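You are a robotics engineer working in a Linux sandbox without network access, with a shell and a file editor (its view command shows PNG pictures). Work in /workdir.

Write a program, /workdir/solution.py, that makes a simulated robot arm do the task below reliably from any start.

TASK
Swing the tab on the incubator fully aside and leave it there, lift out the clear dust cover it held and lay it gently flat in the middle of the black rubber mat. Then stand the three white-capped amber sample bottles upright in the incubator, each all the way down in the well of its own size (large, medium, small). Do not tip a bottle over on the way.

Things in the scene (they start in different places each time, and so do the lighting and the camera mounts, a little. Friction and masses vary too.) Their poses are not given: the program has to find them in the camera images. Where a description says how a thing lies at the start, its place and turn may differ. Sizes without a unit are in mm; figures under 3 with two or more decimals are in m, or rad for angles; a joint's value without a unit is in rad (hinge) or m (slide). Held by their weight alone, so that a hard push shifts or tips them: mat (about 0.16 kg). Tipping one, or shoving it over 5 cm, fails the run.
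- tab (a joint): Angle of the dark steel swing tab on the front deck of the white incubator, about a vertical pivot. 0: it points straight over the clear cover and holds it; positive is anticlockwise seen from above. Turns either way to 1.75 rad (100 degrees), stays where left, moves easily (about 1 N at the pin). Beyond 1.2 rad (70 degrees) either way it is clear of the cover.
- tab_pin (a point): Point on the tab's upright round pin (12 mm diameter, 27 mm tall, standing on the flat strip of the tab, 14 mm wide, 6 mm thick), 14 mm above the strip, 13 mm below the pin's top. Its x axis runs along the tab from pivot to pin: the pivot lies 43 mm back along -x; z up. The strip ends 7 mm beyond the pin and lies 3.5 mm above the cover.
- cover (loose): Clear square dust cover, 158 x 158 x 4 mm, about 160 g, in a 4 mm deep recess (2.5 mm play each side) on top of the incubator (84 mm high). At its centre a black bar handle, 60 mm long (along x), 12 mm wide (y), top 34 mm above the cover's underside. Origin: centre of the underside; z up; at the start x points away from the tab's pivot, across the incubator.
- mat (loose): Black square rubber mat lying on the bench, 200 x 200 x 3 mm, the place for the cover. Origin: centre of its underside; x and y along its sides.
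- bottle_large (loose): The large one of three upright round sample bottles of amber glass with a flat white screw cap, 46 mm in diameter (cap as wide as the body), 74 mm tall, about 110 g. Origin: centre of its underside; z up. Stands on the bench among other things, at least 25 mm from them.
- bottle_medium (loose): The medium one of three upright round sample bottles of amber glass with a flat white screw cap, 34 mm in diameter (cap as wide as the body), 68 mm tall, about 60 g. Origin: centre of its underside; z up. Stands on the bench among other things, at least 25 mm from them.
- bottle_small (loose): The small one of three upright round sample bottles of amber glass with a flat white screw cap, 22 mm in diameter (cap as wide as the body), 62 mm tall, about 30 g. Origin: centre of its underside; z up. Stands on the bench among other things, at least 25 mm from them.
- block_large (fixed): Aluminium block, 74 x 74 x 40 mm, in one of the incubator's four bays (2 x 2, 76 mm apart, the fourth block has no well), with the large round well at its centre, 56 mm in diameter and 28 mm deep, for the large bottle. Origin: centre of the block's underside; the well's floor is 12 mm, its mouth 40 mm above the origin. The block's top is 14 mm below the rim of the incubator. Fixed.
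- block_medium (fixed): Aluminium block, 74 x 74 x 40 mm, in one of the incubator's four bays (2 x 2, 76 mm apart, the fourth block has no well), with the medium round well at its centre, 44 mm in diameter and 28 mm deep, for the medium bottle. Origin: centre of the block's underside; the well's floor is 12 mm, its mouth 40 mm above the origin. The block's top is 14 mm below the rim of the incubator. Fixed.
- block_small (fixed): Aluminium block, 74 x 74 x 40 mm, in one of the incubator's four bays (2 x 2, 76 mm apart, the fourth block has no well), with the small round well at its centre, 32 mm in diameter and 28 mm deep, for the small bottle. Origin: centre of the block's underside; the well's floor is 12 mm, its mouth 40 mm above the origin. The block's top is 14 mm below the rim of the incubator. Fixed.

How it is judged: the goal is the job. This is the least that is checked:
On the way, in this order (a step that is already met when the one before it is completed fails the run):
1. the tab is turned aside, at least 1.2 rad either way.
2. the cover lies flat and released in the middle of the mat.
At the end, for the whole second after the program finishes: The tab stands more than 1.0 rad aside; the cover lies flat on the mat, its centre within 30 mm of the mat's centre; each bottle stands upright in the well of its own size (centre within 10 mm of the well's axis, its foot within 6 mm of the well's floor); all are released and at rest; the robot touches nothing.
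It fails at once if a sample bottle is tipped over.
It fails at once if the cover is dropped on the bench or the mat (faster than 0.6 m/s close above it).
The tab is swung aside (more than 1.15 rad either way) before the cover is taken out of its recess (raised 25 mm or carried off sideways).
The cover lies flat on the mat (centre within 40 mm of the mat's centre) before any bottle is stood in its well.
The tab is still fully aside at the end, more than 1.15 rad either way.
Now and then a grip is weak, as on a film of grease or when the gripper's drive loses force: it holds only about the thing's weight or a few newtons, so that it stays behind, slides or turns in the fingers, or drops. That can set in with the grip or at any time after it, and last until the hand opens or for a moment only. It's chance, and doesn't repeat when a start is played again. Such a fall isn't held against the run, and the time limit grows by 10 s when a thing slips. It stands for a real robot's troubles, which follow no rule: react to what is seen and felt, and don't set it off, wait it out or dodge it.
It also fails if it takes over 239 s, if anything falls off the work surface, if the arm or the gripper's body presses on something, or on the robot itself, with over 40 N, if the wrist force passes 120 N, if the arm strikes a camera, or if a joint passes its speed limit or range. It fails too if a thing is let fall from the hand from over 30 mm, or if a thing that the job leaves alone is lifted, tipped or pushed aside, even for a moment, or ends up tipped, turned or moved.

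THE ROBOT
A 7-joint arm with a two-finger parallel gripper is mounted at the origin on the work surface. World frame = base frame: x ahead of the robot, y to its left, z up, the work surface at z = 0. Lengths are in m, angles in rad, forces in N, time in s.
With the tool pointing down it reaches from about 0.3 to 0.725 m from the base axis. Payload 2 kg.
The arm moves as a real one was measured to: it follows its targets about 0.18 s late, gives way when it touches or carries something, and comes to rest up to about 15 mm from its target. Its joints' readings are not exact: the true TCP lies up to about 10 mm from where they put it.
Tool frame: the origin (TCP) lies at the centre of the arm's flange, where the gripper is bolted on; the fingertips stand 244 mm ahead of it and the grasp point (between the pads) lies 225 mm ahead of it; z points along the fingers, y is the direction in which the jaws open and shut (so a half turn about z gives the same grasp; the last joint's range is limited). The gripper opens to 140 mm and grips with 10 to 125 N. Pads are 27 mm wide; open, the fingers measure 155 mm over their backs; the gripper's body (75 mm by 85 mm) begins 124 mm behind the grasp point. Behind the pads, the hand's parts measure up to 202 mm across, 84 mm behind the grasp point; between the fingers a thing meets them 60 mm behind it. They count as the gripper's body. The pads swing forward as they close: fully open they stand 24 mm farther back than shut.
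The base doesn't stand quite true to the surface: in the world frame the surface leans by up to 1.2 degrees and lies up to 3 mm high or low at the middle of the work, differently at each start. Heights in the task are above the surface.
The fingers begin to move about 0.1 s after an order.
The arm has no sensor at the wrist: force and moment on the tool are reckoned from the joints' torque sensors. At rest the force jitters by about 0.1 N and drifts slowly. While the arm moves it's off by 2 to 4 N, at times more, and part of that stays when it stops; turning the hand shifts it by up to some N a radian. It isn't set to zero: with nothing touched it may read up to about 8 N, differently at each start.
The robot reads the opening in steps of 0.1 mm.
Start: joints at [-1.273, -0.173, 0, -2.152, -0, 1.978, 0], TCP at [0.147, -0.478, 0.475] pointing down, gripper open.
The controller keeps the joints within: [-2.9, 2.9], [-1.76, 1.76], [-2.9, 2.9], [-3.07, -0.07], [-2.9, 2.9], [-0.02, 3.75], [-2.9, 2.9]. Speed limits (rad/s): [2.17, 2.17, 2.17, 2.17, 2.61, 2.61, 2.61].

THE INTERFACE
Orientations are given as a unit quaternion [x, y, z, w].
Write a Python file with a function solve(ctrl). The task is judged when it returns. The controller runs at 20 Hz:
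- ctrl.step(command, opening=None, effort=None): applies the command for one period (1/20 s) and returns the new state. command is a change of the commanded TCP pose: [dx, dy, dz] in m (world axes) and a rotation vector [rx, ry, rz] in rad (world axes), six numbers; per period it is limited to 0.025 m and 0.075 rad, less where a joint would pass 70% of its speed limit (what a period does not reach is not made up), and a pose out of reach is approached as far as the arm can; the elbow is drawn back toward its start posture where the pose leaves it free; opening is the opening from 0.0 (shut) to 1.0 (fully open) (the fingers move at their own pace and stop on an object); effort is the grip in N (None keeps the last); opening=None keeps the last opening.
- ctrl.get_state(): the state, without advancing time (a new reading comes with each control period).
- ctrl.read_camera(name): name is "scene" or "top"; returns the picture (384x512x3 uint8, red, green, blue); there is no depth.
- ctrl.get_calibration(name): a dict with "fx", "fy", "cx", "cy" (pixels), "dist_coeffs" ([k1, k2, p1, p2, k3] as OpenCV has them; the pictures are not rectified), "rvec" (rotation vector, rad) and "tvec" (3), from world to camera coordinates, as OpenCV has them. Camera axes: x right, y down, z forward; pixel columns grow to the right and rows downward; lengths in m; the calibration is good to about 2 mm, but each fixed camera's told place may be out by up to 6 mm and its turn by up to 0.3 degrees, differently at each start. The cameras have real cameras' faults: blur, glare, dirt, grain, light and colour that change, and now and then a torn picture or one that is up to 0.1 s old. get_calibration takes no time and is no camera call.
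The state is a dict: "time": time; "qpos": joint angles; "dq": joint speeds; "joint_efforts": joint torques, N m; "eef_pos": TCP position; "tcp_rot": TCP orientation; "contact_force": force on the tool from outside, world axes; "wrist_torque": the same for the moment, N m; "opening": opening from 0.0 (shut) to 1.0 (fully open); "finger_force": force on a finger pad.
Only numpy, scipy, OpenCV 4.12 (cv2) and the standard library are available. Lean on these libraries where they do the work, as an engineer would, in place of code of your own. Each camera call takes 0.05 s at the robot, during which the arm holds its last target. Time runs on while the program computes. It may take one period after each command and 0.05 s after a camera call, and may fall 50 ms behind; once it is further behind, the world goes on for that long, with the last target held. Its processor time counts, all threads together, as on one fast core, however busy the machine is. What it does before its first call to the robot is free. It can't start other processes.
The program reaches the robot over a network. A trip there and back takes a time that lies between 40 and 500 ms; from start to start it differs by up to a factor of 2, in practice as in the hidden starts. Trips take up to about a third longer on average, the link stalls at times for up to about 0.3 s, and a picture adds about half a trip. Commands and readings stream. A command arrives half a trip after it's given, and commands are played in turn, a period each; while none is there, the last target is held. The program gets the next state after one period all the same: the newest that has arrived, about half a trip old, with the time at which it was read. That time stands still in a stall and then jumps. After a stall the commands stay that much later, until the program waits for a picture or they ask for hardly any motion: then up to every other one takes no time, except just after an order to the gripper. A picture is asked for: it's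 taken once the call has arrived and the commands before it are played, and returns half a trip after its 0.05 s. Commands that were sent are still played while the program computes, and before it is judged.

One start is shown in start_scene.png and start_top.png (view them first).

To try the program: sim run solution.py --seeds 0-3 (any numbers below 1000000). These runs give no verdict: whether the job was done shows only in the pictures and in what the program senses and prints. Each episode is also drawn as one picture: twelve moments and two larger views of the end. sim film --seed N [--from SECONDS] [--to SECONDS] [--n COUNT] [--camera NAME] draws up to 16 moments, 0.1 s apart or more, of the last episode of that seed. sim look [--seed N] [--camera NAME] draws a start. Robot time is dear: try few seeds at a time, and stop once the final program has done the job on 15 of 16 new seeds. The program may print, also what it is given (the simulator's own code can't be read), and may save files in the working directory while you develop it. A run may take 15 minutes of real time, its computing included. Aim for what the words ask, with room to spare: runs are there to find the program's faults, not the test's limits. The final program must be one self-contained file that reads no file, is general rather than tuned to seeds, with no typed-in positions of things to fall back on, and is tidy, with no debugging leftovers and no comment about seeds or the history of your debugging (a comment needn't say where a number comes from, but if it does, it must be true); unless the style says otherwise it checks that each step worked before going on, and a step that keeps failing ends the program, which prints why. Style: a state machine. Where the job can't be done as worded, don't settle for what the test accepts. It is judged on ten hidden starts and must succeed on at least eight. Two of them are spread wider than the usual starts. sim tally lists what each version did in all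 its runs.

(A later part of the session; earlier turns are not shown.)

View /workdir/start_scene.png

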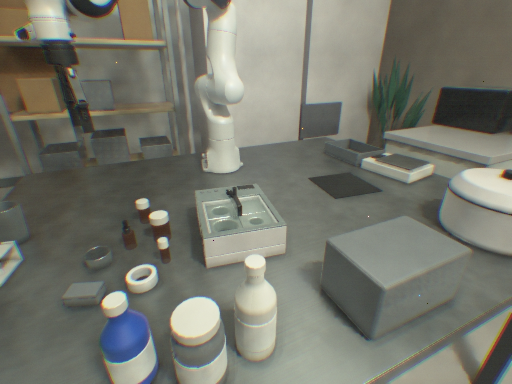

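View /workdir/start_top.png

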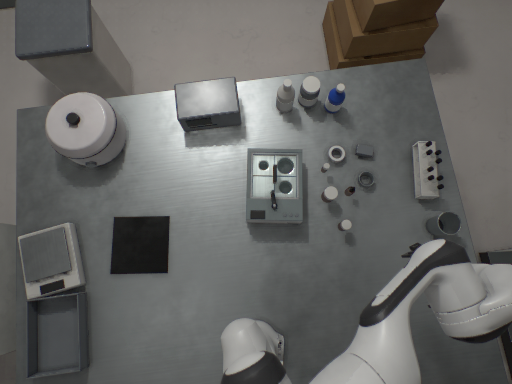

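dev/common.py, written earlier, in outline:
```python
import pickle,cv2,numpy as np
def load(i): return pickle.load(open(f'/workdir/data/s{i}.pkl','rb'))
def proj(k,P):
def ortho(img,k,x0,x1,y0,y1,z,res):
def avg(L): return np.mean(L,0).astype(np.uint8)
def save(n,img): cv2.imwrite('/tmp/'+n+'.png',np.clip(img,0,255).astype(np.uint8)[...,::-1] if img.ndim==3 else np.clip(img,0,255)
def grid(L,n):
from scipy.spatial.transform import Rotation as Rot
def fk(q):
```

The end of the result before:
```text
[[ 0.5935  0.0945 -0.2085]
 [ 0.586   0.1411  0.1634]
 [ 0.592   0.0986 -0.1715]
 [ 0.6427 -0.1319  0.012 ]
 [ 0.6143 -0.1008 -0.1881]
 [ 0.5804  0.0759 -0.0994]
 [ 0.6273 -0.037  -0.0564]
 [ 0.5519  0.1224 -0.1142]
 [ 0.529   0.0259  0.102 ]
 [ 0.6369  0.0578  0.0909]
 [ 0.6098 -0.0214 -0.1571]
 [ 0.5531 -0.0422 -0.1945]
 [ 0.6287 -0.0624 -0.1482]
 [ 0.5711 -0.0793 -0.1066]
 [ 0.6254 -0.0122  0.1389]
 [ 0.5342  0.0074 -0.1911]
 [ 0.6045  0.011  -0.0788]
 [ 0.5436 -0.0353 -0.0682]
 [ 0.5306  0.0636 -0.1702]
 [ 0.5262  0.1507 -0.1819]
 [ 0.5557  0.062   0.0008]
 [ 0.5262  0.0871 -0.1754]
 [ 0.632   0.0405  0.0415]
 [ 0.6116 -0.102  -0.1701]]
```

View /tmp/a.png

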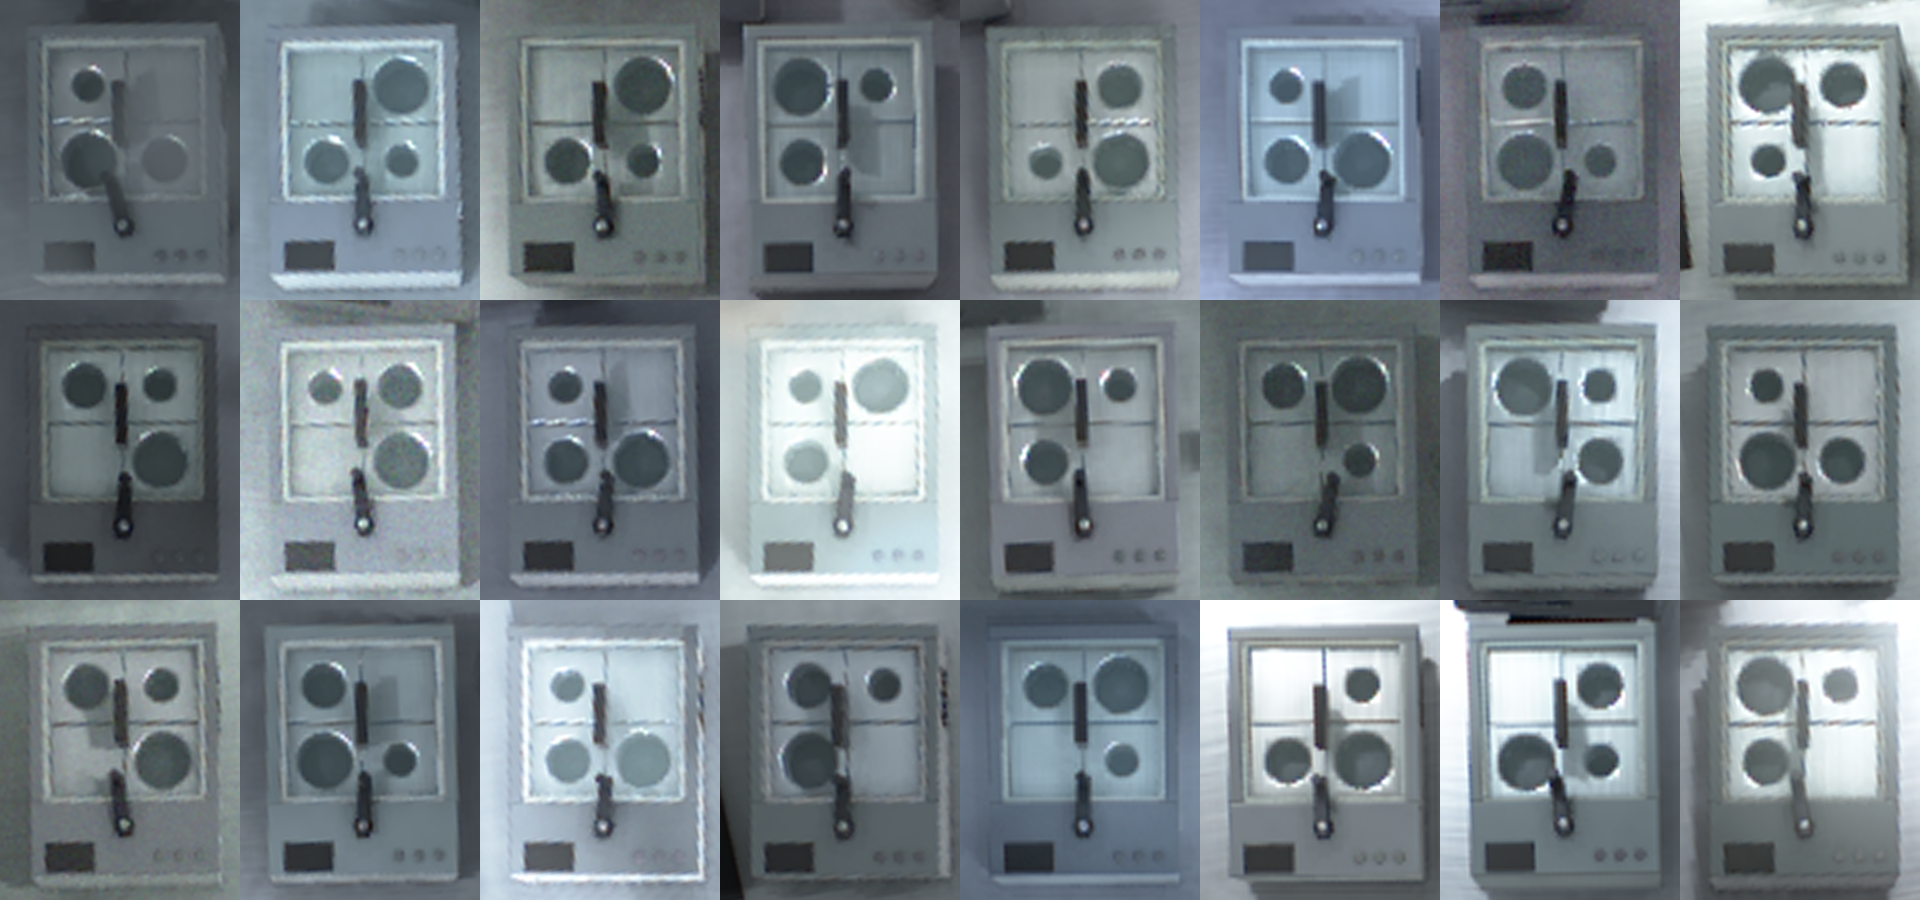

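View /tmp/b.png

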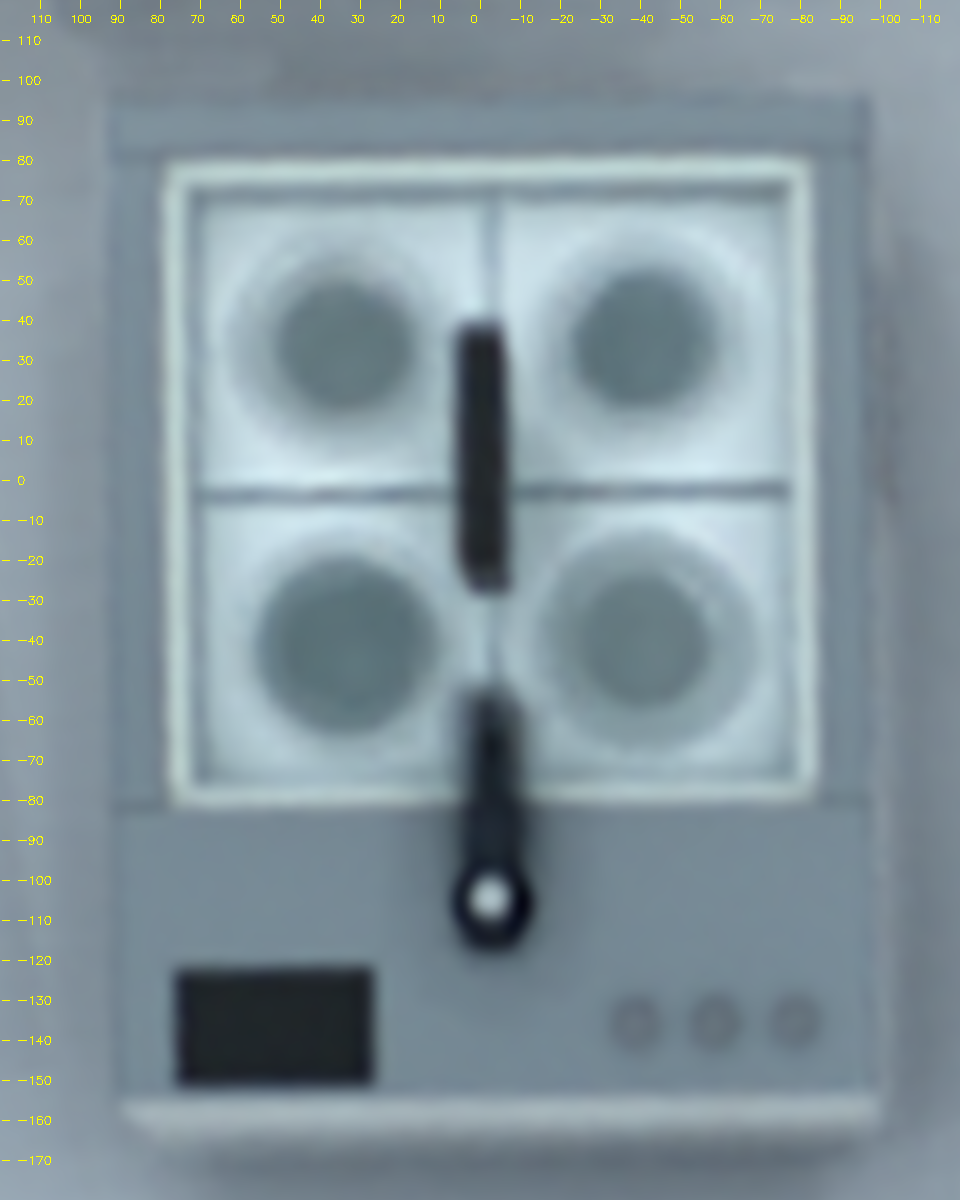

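```bash
cd /workdir/dev; cat > ca.py <<'E'
from common import *
def sc(ch,s):
    M=np.array([[s,0,255.5*(1-s)],[0,s,191.5*(1-s)]]);return cv2.warpAffine(ch,M,(512,384),flags=cv2.INTER_LINEAR|cv2.WARP_INVERSE_MAP,borderMode=cv2.BORDER_REPLICATE)
hp=lambda g:cv2.GaussianBlur(g,(0,0),1)-cv2.GaussianBlur(g,(0,0),3)
out={'top':[],'scene':[]}
for i in range(24):
    d=load(i);print(i,end=' ')
    for c in ('top','scene'):
        F=np.array(d[c],np.float32);im=np.median(F,0);g=hp(im[...,1]);ss=np.arange(.99,1.0101,.0005);S=[]
        for ch in (0,2):
            h=hp(im[...,ch]);S.append(ss[np.argmax([np.corrcoef(sc(h,s).ravel(),g.ravel())[0,1] for s in ss])])
        sh=[cv2.phaseCorrelate(F[0].mean(2),f.mean(2))[0] for f in F[1:3]]
        rows=abs(cv2.blur((F[0]-F[1]).mean(2),(3,3))).mean(1),abs(cv2.blur((F[2]-F[1]).mean(2),(3,3))).mean(1)
        print(c,np.array(S),'n %.1f'%(F[0]-F[1]).std(),'sh %.2f'%np.abs(sh).max(),'row %.1f %.1f'%(np.median(rows),np.max(rows)),F.mean((1,2,3))[:3].round(0),end=' | ')
        im=np.dstack([sc(im[...,0],S[0]),im[...,1],sc(im[...,2],S[1])]);l=np.log(cv2.GaussianBlur(im,(0,0),.7)+15)
        a=l[...,0]-.5*(l[...,1]+l[...,2]);a-=cv2.GaussianBlur(a,(0,0),20)
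        out[c].append(cv2.resize(a[160:330,50:270]*500+60 if c=='scene' else a[110:280,230:420]*1000+60,None,fx=1.5,fy=1.5))
    print()
save('a',grid(out['top'],6));save('b',grid(out['scene'],6))
E
python3 ca.py
```

View /tmp/a.png

View /tmp/b.png

```text
0 top [1.0005 0.999 ] n 0.4 sh 0.00 row 0.1 0.1 [103. 103. 103.] | scene [1.0075 0.9925] n 10.0 sh 0.01 row 2.9 15.6 [127. 129. 129.] | 
1 top [1.0005 0.999 ] n 0.7 sh 0.00 row 0.1 0.2 [141. 141. 141.] | scene [1.0075 0.9925] n 3.7 sh 0.00 row 3.5 6.2 [106. 106. 106.] | 
2 top [1.0005 0.9985] n 6.1 sh 0.02 row 1.9 5.5 [115. 114. 115.] | scene [1.008  0.9925] n 1.2 sh 0.00 row 1.0 2.3 [100. 100. 100.] | 
3 top [1.0005 0.999 ] n 1.7 sh 0.00 row 0.5 1.2 [118. 118. 118.] | scene [1.008 0.992] n 3.7 sh 0.00 row 3.7 6.4 [140. 140. 140.] | 
4 top [1.0005 0.999 ] n 3.6 sh 0.00 row 4.3 12.6 [131. 131. 131.] | scene [1.0075 0.9925] n 7.5 sh 0.00 row 6.7 12.9 [111. 111. 111.] | 
5 top [1.0005 0.999 ] n 0.4 sh 0.00 row 0.1 0.1 [145. 145. 145.] | scene [1.0075 0.9925] n 9.1 sh 0.01 row 2.3 6.3 [120. 120. 120.] | 
6 top [1.0005 0.999 ] n 9.8 sh 0.01 row 3.3 11.1 [125. 124. 124.] | scene [1.0075 0.9925] n 3.7 sh 0.01 row 0.9 2.4 [114. 114. 114.] | 
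7 top [1.0005 0.999 ] n 0.5 sh 0.00 row 0.4 1.8 [129. 129. 129.] | scene [1.0075 0.992 ] n 1.2 sh 0.01 row 0.5 1.7 [84. 84. 84.] | 
8 top [1.0005 0.999 ] n 4.4 sh 0.00 row 3.8 6.5 [96. 96. 96.] | scene [1.0075 0.992 ] n 0.4 sh 0.00 row 0.1 0.1 [102. 102. 102.] | 
9 top [1.0005 0.999 ] n 10.6 sh 0.01 row 2.0 4.1 [174. 174. 174.] | scene [1.008  0.9925] n 1.7 sh 0.01 row 0.4 1.2 [133. 133. 133.] | 
10 top [1.0005 0.999 ] n 1.7 sh 0.01 row 0.3 0.7 [109. 109. 109.] | scene [1.0075 0.9925] n 1.3 sh 0.00 row 0.3 0.7 [112. 112. 112.] | 
11 top [1.0005 0.999 ] n 33.6 sh 0.02 row 16.0 57.1 [208. 210. 212.] | scene [1.008  0.9925] n 0.4 sh 0.00 row 0.1 0.1 [105. 105. 105.] | 
12 top [1.0005 0.999 ] n 1.8 sh 0.01 row 0.4 0.8 [134. 133. 133.] | scene [1.0075 0.992 ] n 1.6 sh 0.00 row 0.8 2.2 [144. 144. 144.] | 
13 top [1.0005 0.999 ] n 5.6 sh 0.01 row 1.0 1.9 [110. 110. 110.] | scene [1.008  0.9925] n 1.6 sh 0.01 row 0.4 0.8 [132. 132. 132.] | 
14 top [1.0005 0.999 ] n 16.8 sh 0.02 row 18.2 36.2 [132. 131. 130.] | scene [1.0075 0.9925] n 19.6 sh 0.02 row 4.5 29.5 [130. 130. 131.] | 
15 top [1.0005 0.999 ] n 1.3 sh 0.00 row 0.2 0.4 [122. 122. 122.] | scene [1.0075 0.992 ] n 2.8 sh 0.00 row 1.5 4.3 [91. 91. 91.] | 
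16 top [1.0005 0.999 ] n 6.2 sh 0.00 row 1.2 2.3 [123. 123. 123.] | scene [1.0075 0.9925] n 1.2 sh 0.00 row 0.8 1.5 [115. 115. 115.] | 
17 top [1.0005 0.999 ] n 1.1 sh 0.00 row 0.6 2.2 [120. 119. 119.] | scene [1.0075 0.9925] n 0.9 sh 0.01 row 0.7 4.4 [136. 136. 136.] | 
18 top [1.0005 0.999 ] n 1.9 sh 0.01 row 0.3 0.6 [192. 192. 192.] | scene [1.0075 0.9925] n 7.0 sh 0.01 row 7.2 16.6 [88. 88. 88.] | 
19 top [1.0005 0.999 ] n 0.5 sh 0.00 row 0.1 0.1 [110. 110. 110.] | scene [1.008  0.9925] n 2.6 sh 0.00 row 1.1 2.7 [142. 142. 142.] | 
20 top [1.0005 0.999 ] n 7.0 sh 0.02 row 6.3 10.9 [123. 123. 123.] | scene [1.0075 0.992 ] n 0.5 sh 0.01 row 0.1 0.2 [92. 92. 92.] | 
21 top [1.0005 0.999 ] n 1.7 sh 0.00 row 1.3 2.6 [120. 120. 120.] | scene [1.008 0.992] n 0.4 sh 0.01 row 0.1 0.1 [87. 87. 87.] | 
22 top [1.0005 0.999 ] n 22.8 sh 0.02 row 22.1 40.8 [124. 119. 124.] | scene [1.008 0.992] n 0.4 sh 0.00 row 0.1 0.1 [133. 133. 133.] | 
23 top [1.0005 0.999 ] n 0.4 sh 0.00 row 0.1 0.1 [110. 110. 110.] | scene [1.0075 0.9925] n 1.9 sh 0.01 row 0.5 2.8 [100. 100. 100.] |
```

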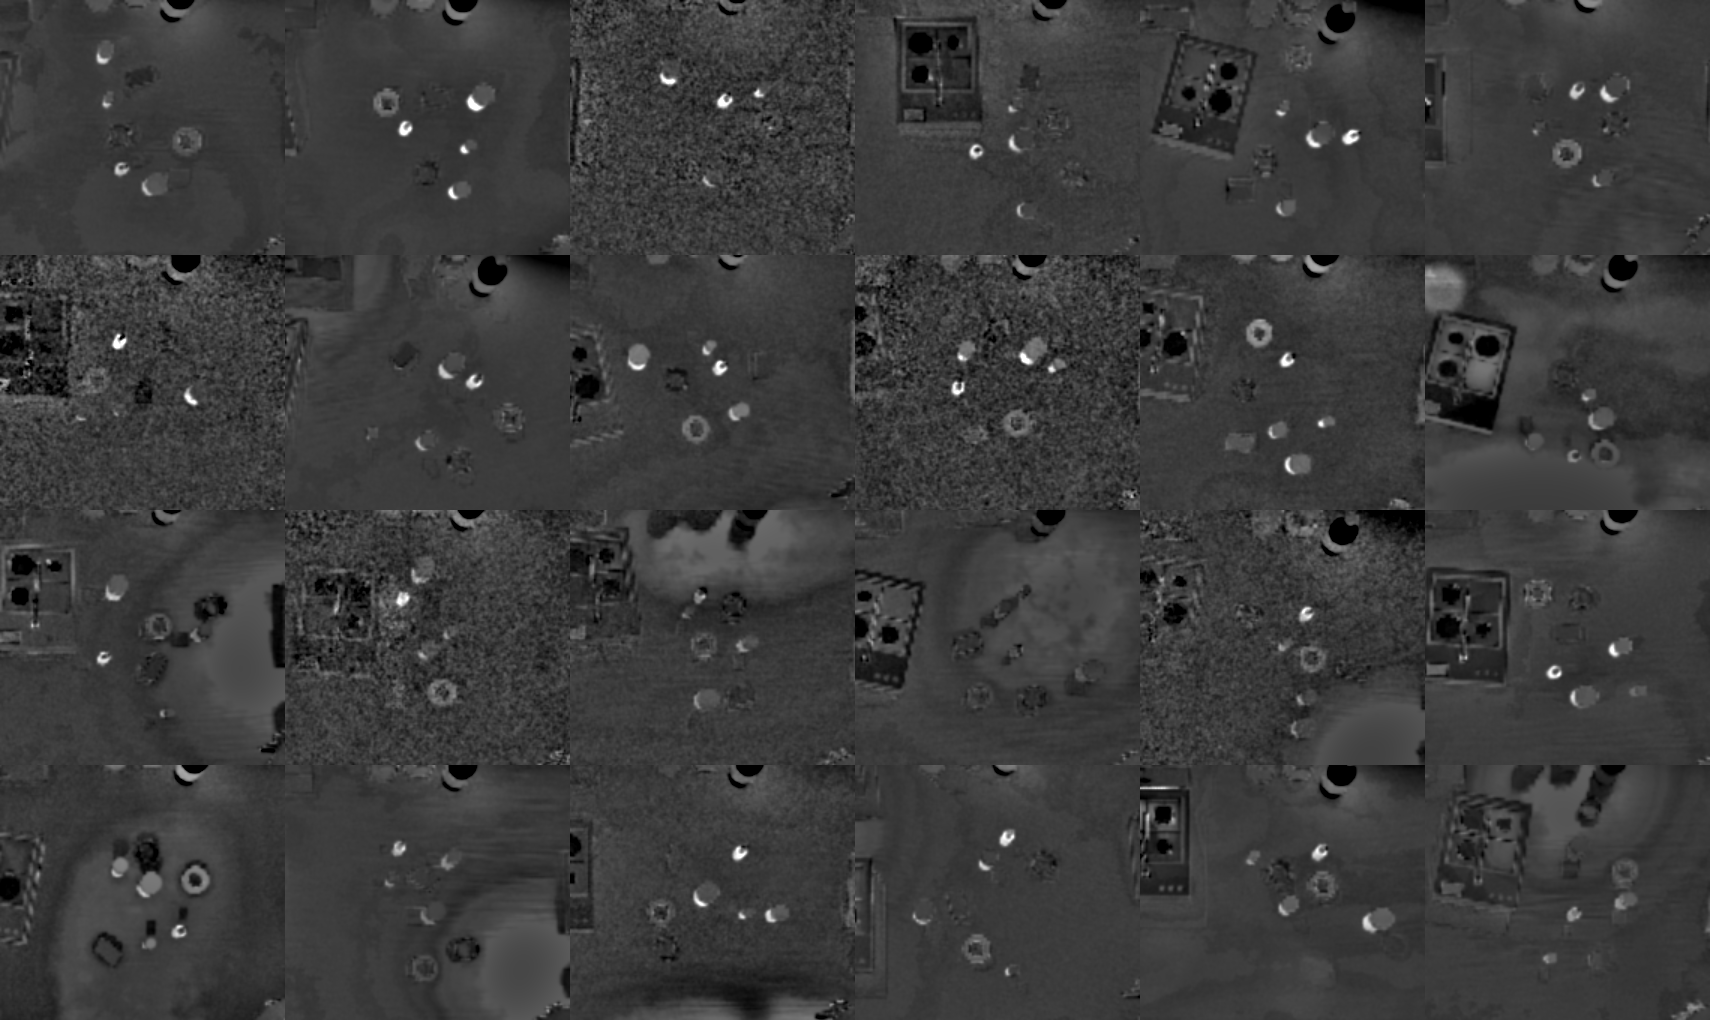

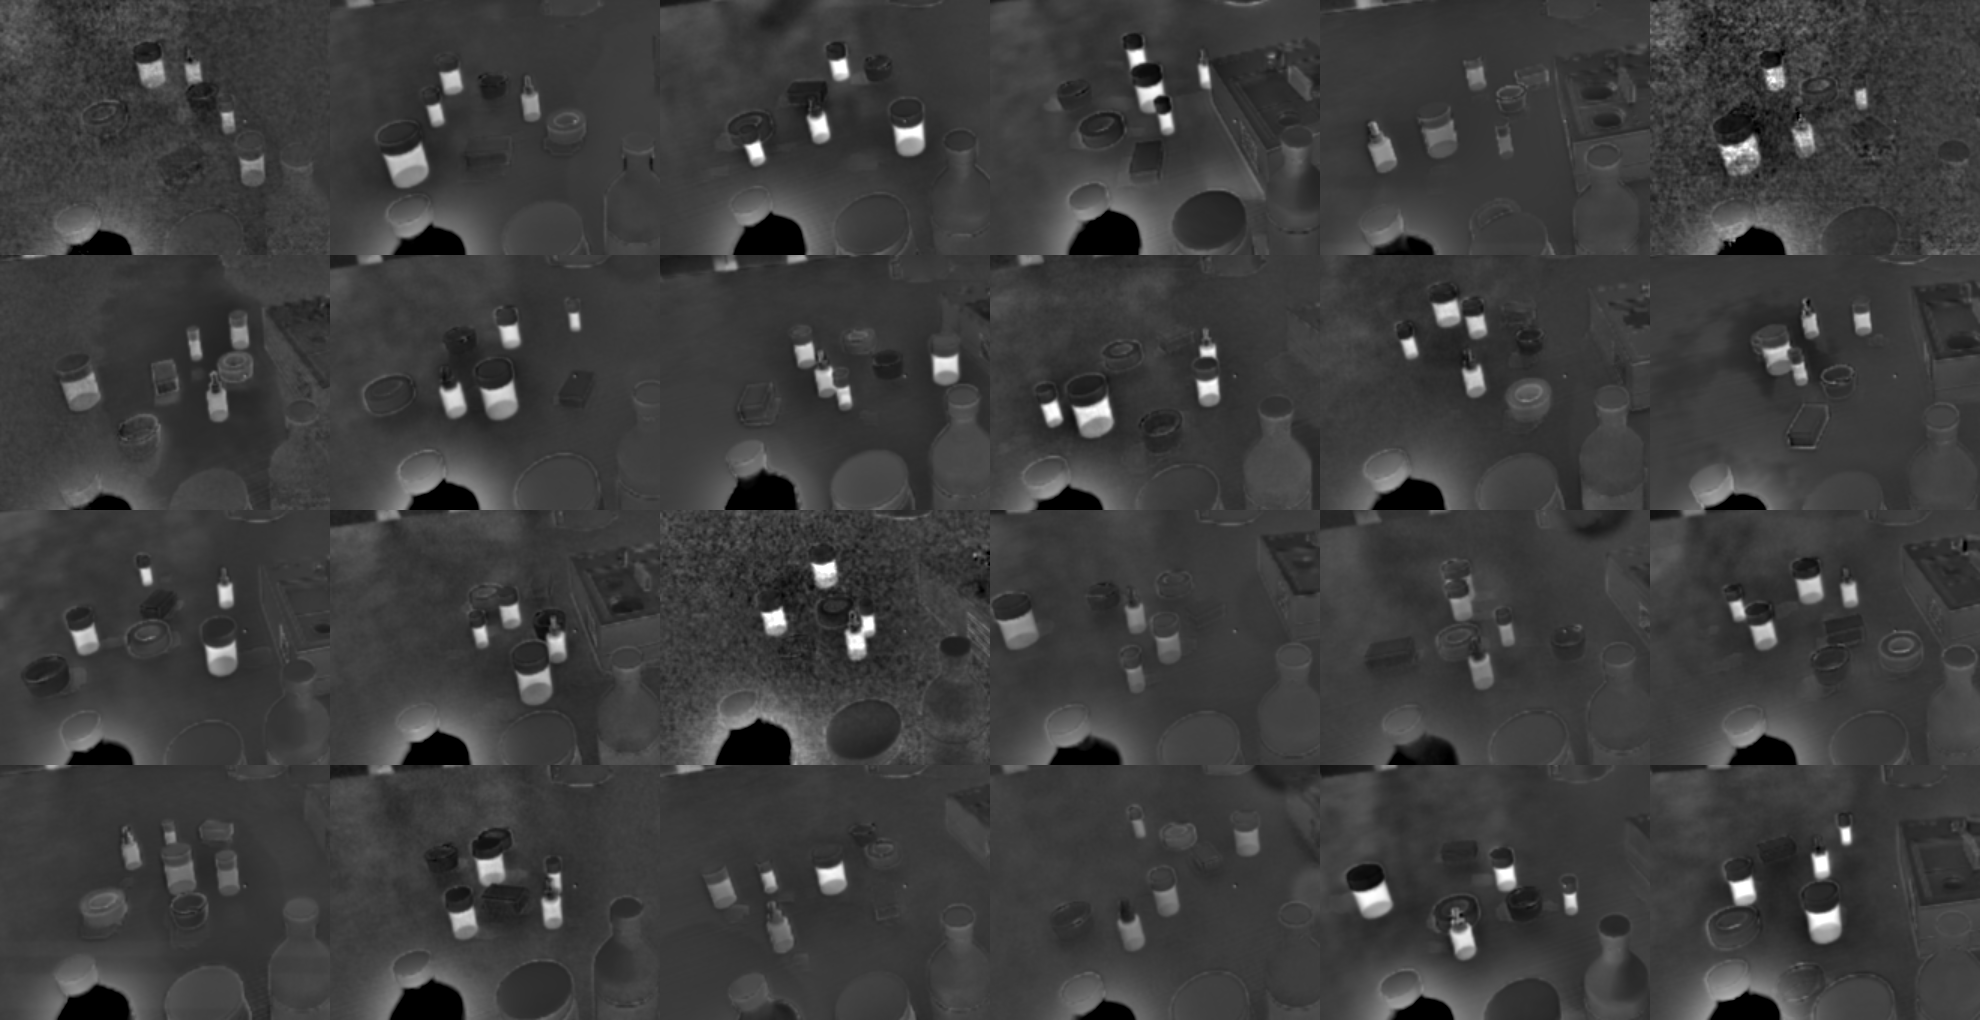

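```bash
cd /workdir/dev; python3 -c "
from common import *
L=[]
for i,c in ((11,'top'),(14,'top'),(22,'top'),(14,'scene')):
    F=load(i)[c];L+=list(F[:3])+[(F[0].astype(float)-F[1])*2+128]
save('a',grid(L,4))"
```

View /tmp/a.png

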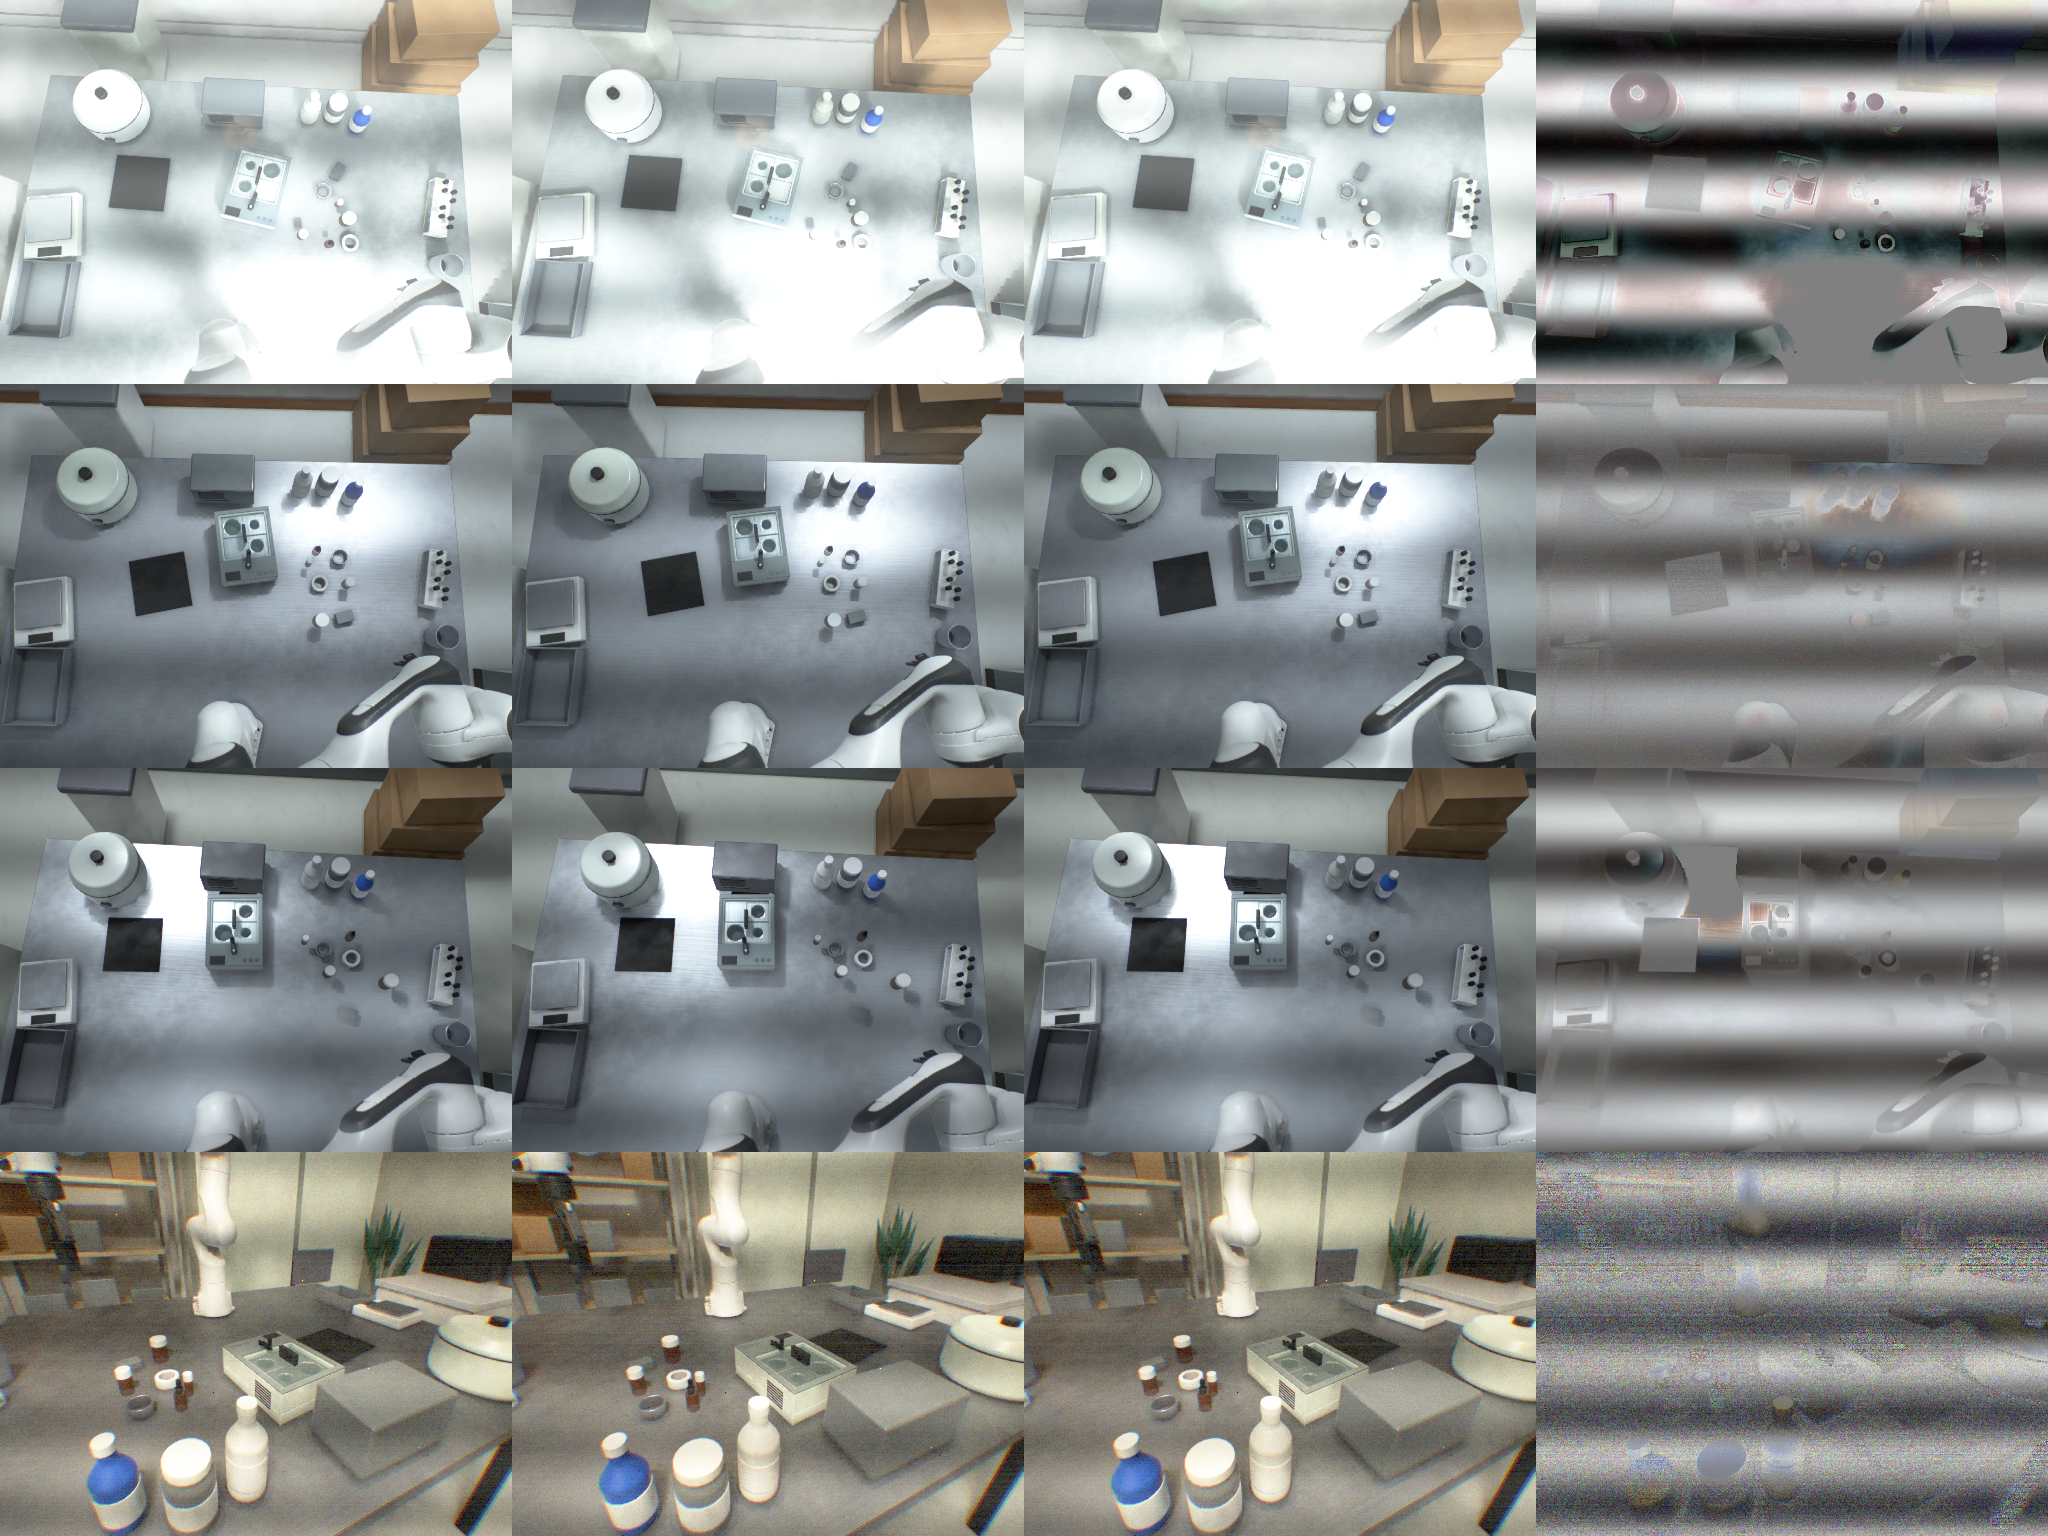

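```bash
cd /workdir/dev; python3 -c "
from common import *
log,pics,kt,ks=pickle.load(open('../data/ex1.pkl','rb'))
L=[]
for t,im,s in pics[1:]:
    R=Rot.from_quat(s['tcp_rot']).as_matrix();p=s['eef_pos'];c=proj(ks,p+R@[0,0,.18]).astype(int);Z=7
    o=cv2.resize(im[c[1]-50:c[1]+45,c[0]-45:c[0]+45],None,fx=Z,fy=Z,interpolation=cv2.INTER_CUBIC);o=(255*(o/255.)**.6).astype(np.uint8)
    g=s['opening']*.07;zt=.244-.024*s['opening']**2
    for sg in(-1,1):
        P=np.array([[x,sg*y,z] for x in(-.0135,.0135) for y in (g,g+.0075) for z in (zt,zt-.065)])
        uv=(proj(ks,p+P@R.T)-c+[45.5,50.5])*Z;cv2.polylines(o,[cv2.convexHull(uv.astype(np.int32))],True,(255,0,0))
    L.append(o);print(s['opening'])
save('a',grid(L,3))"
```

View /tmp/a.png

```text
0.0
0.0
1.0
1.0
0.3
0.0
```

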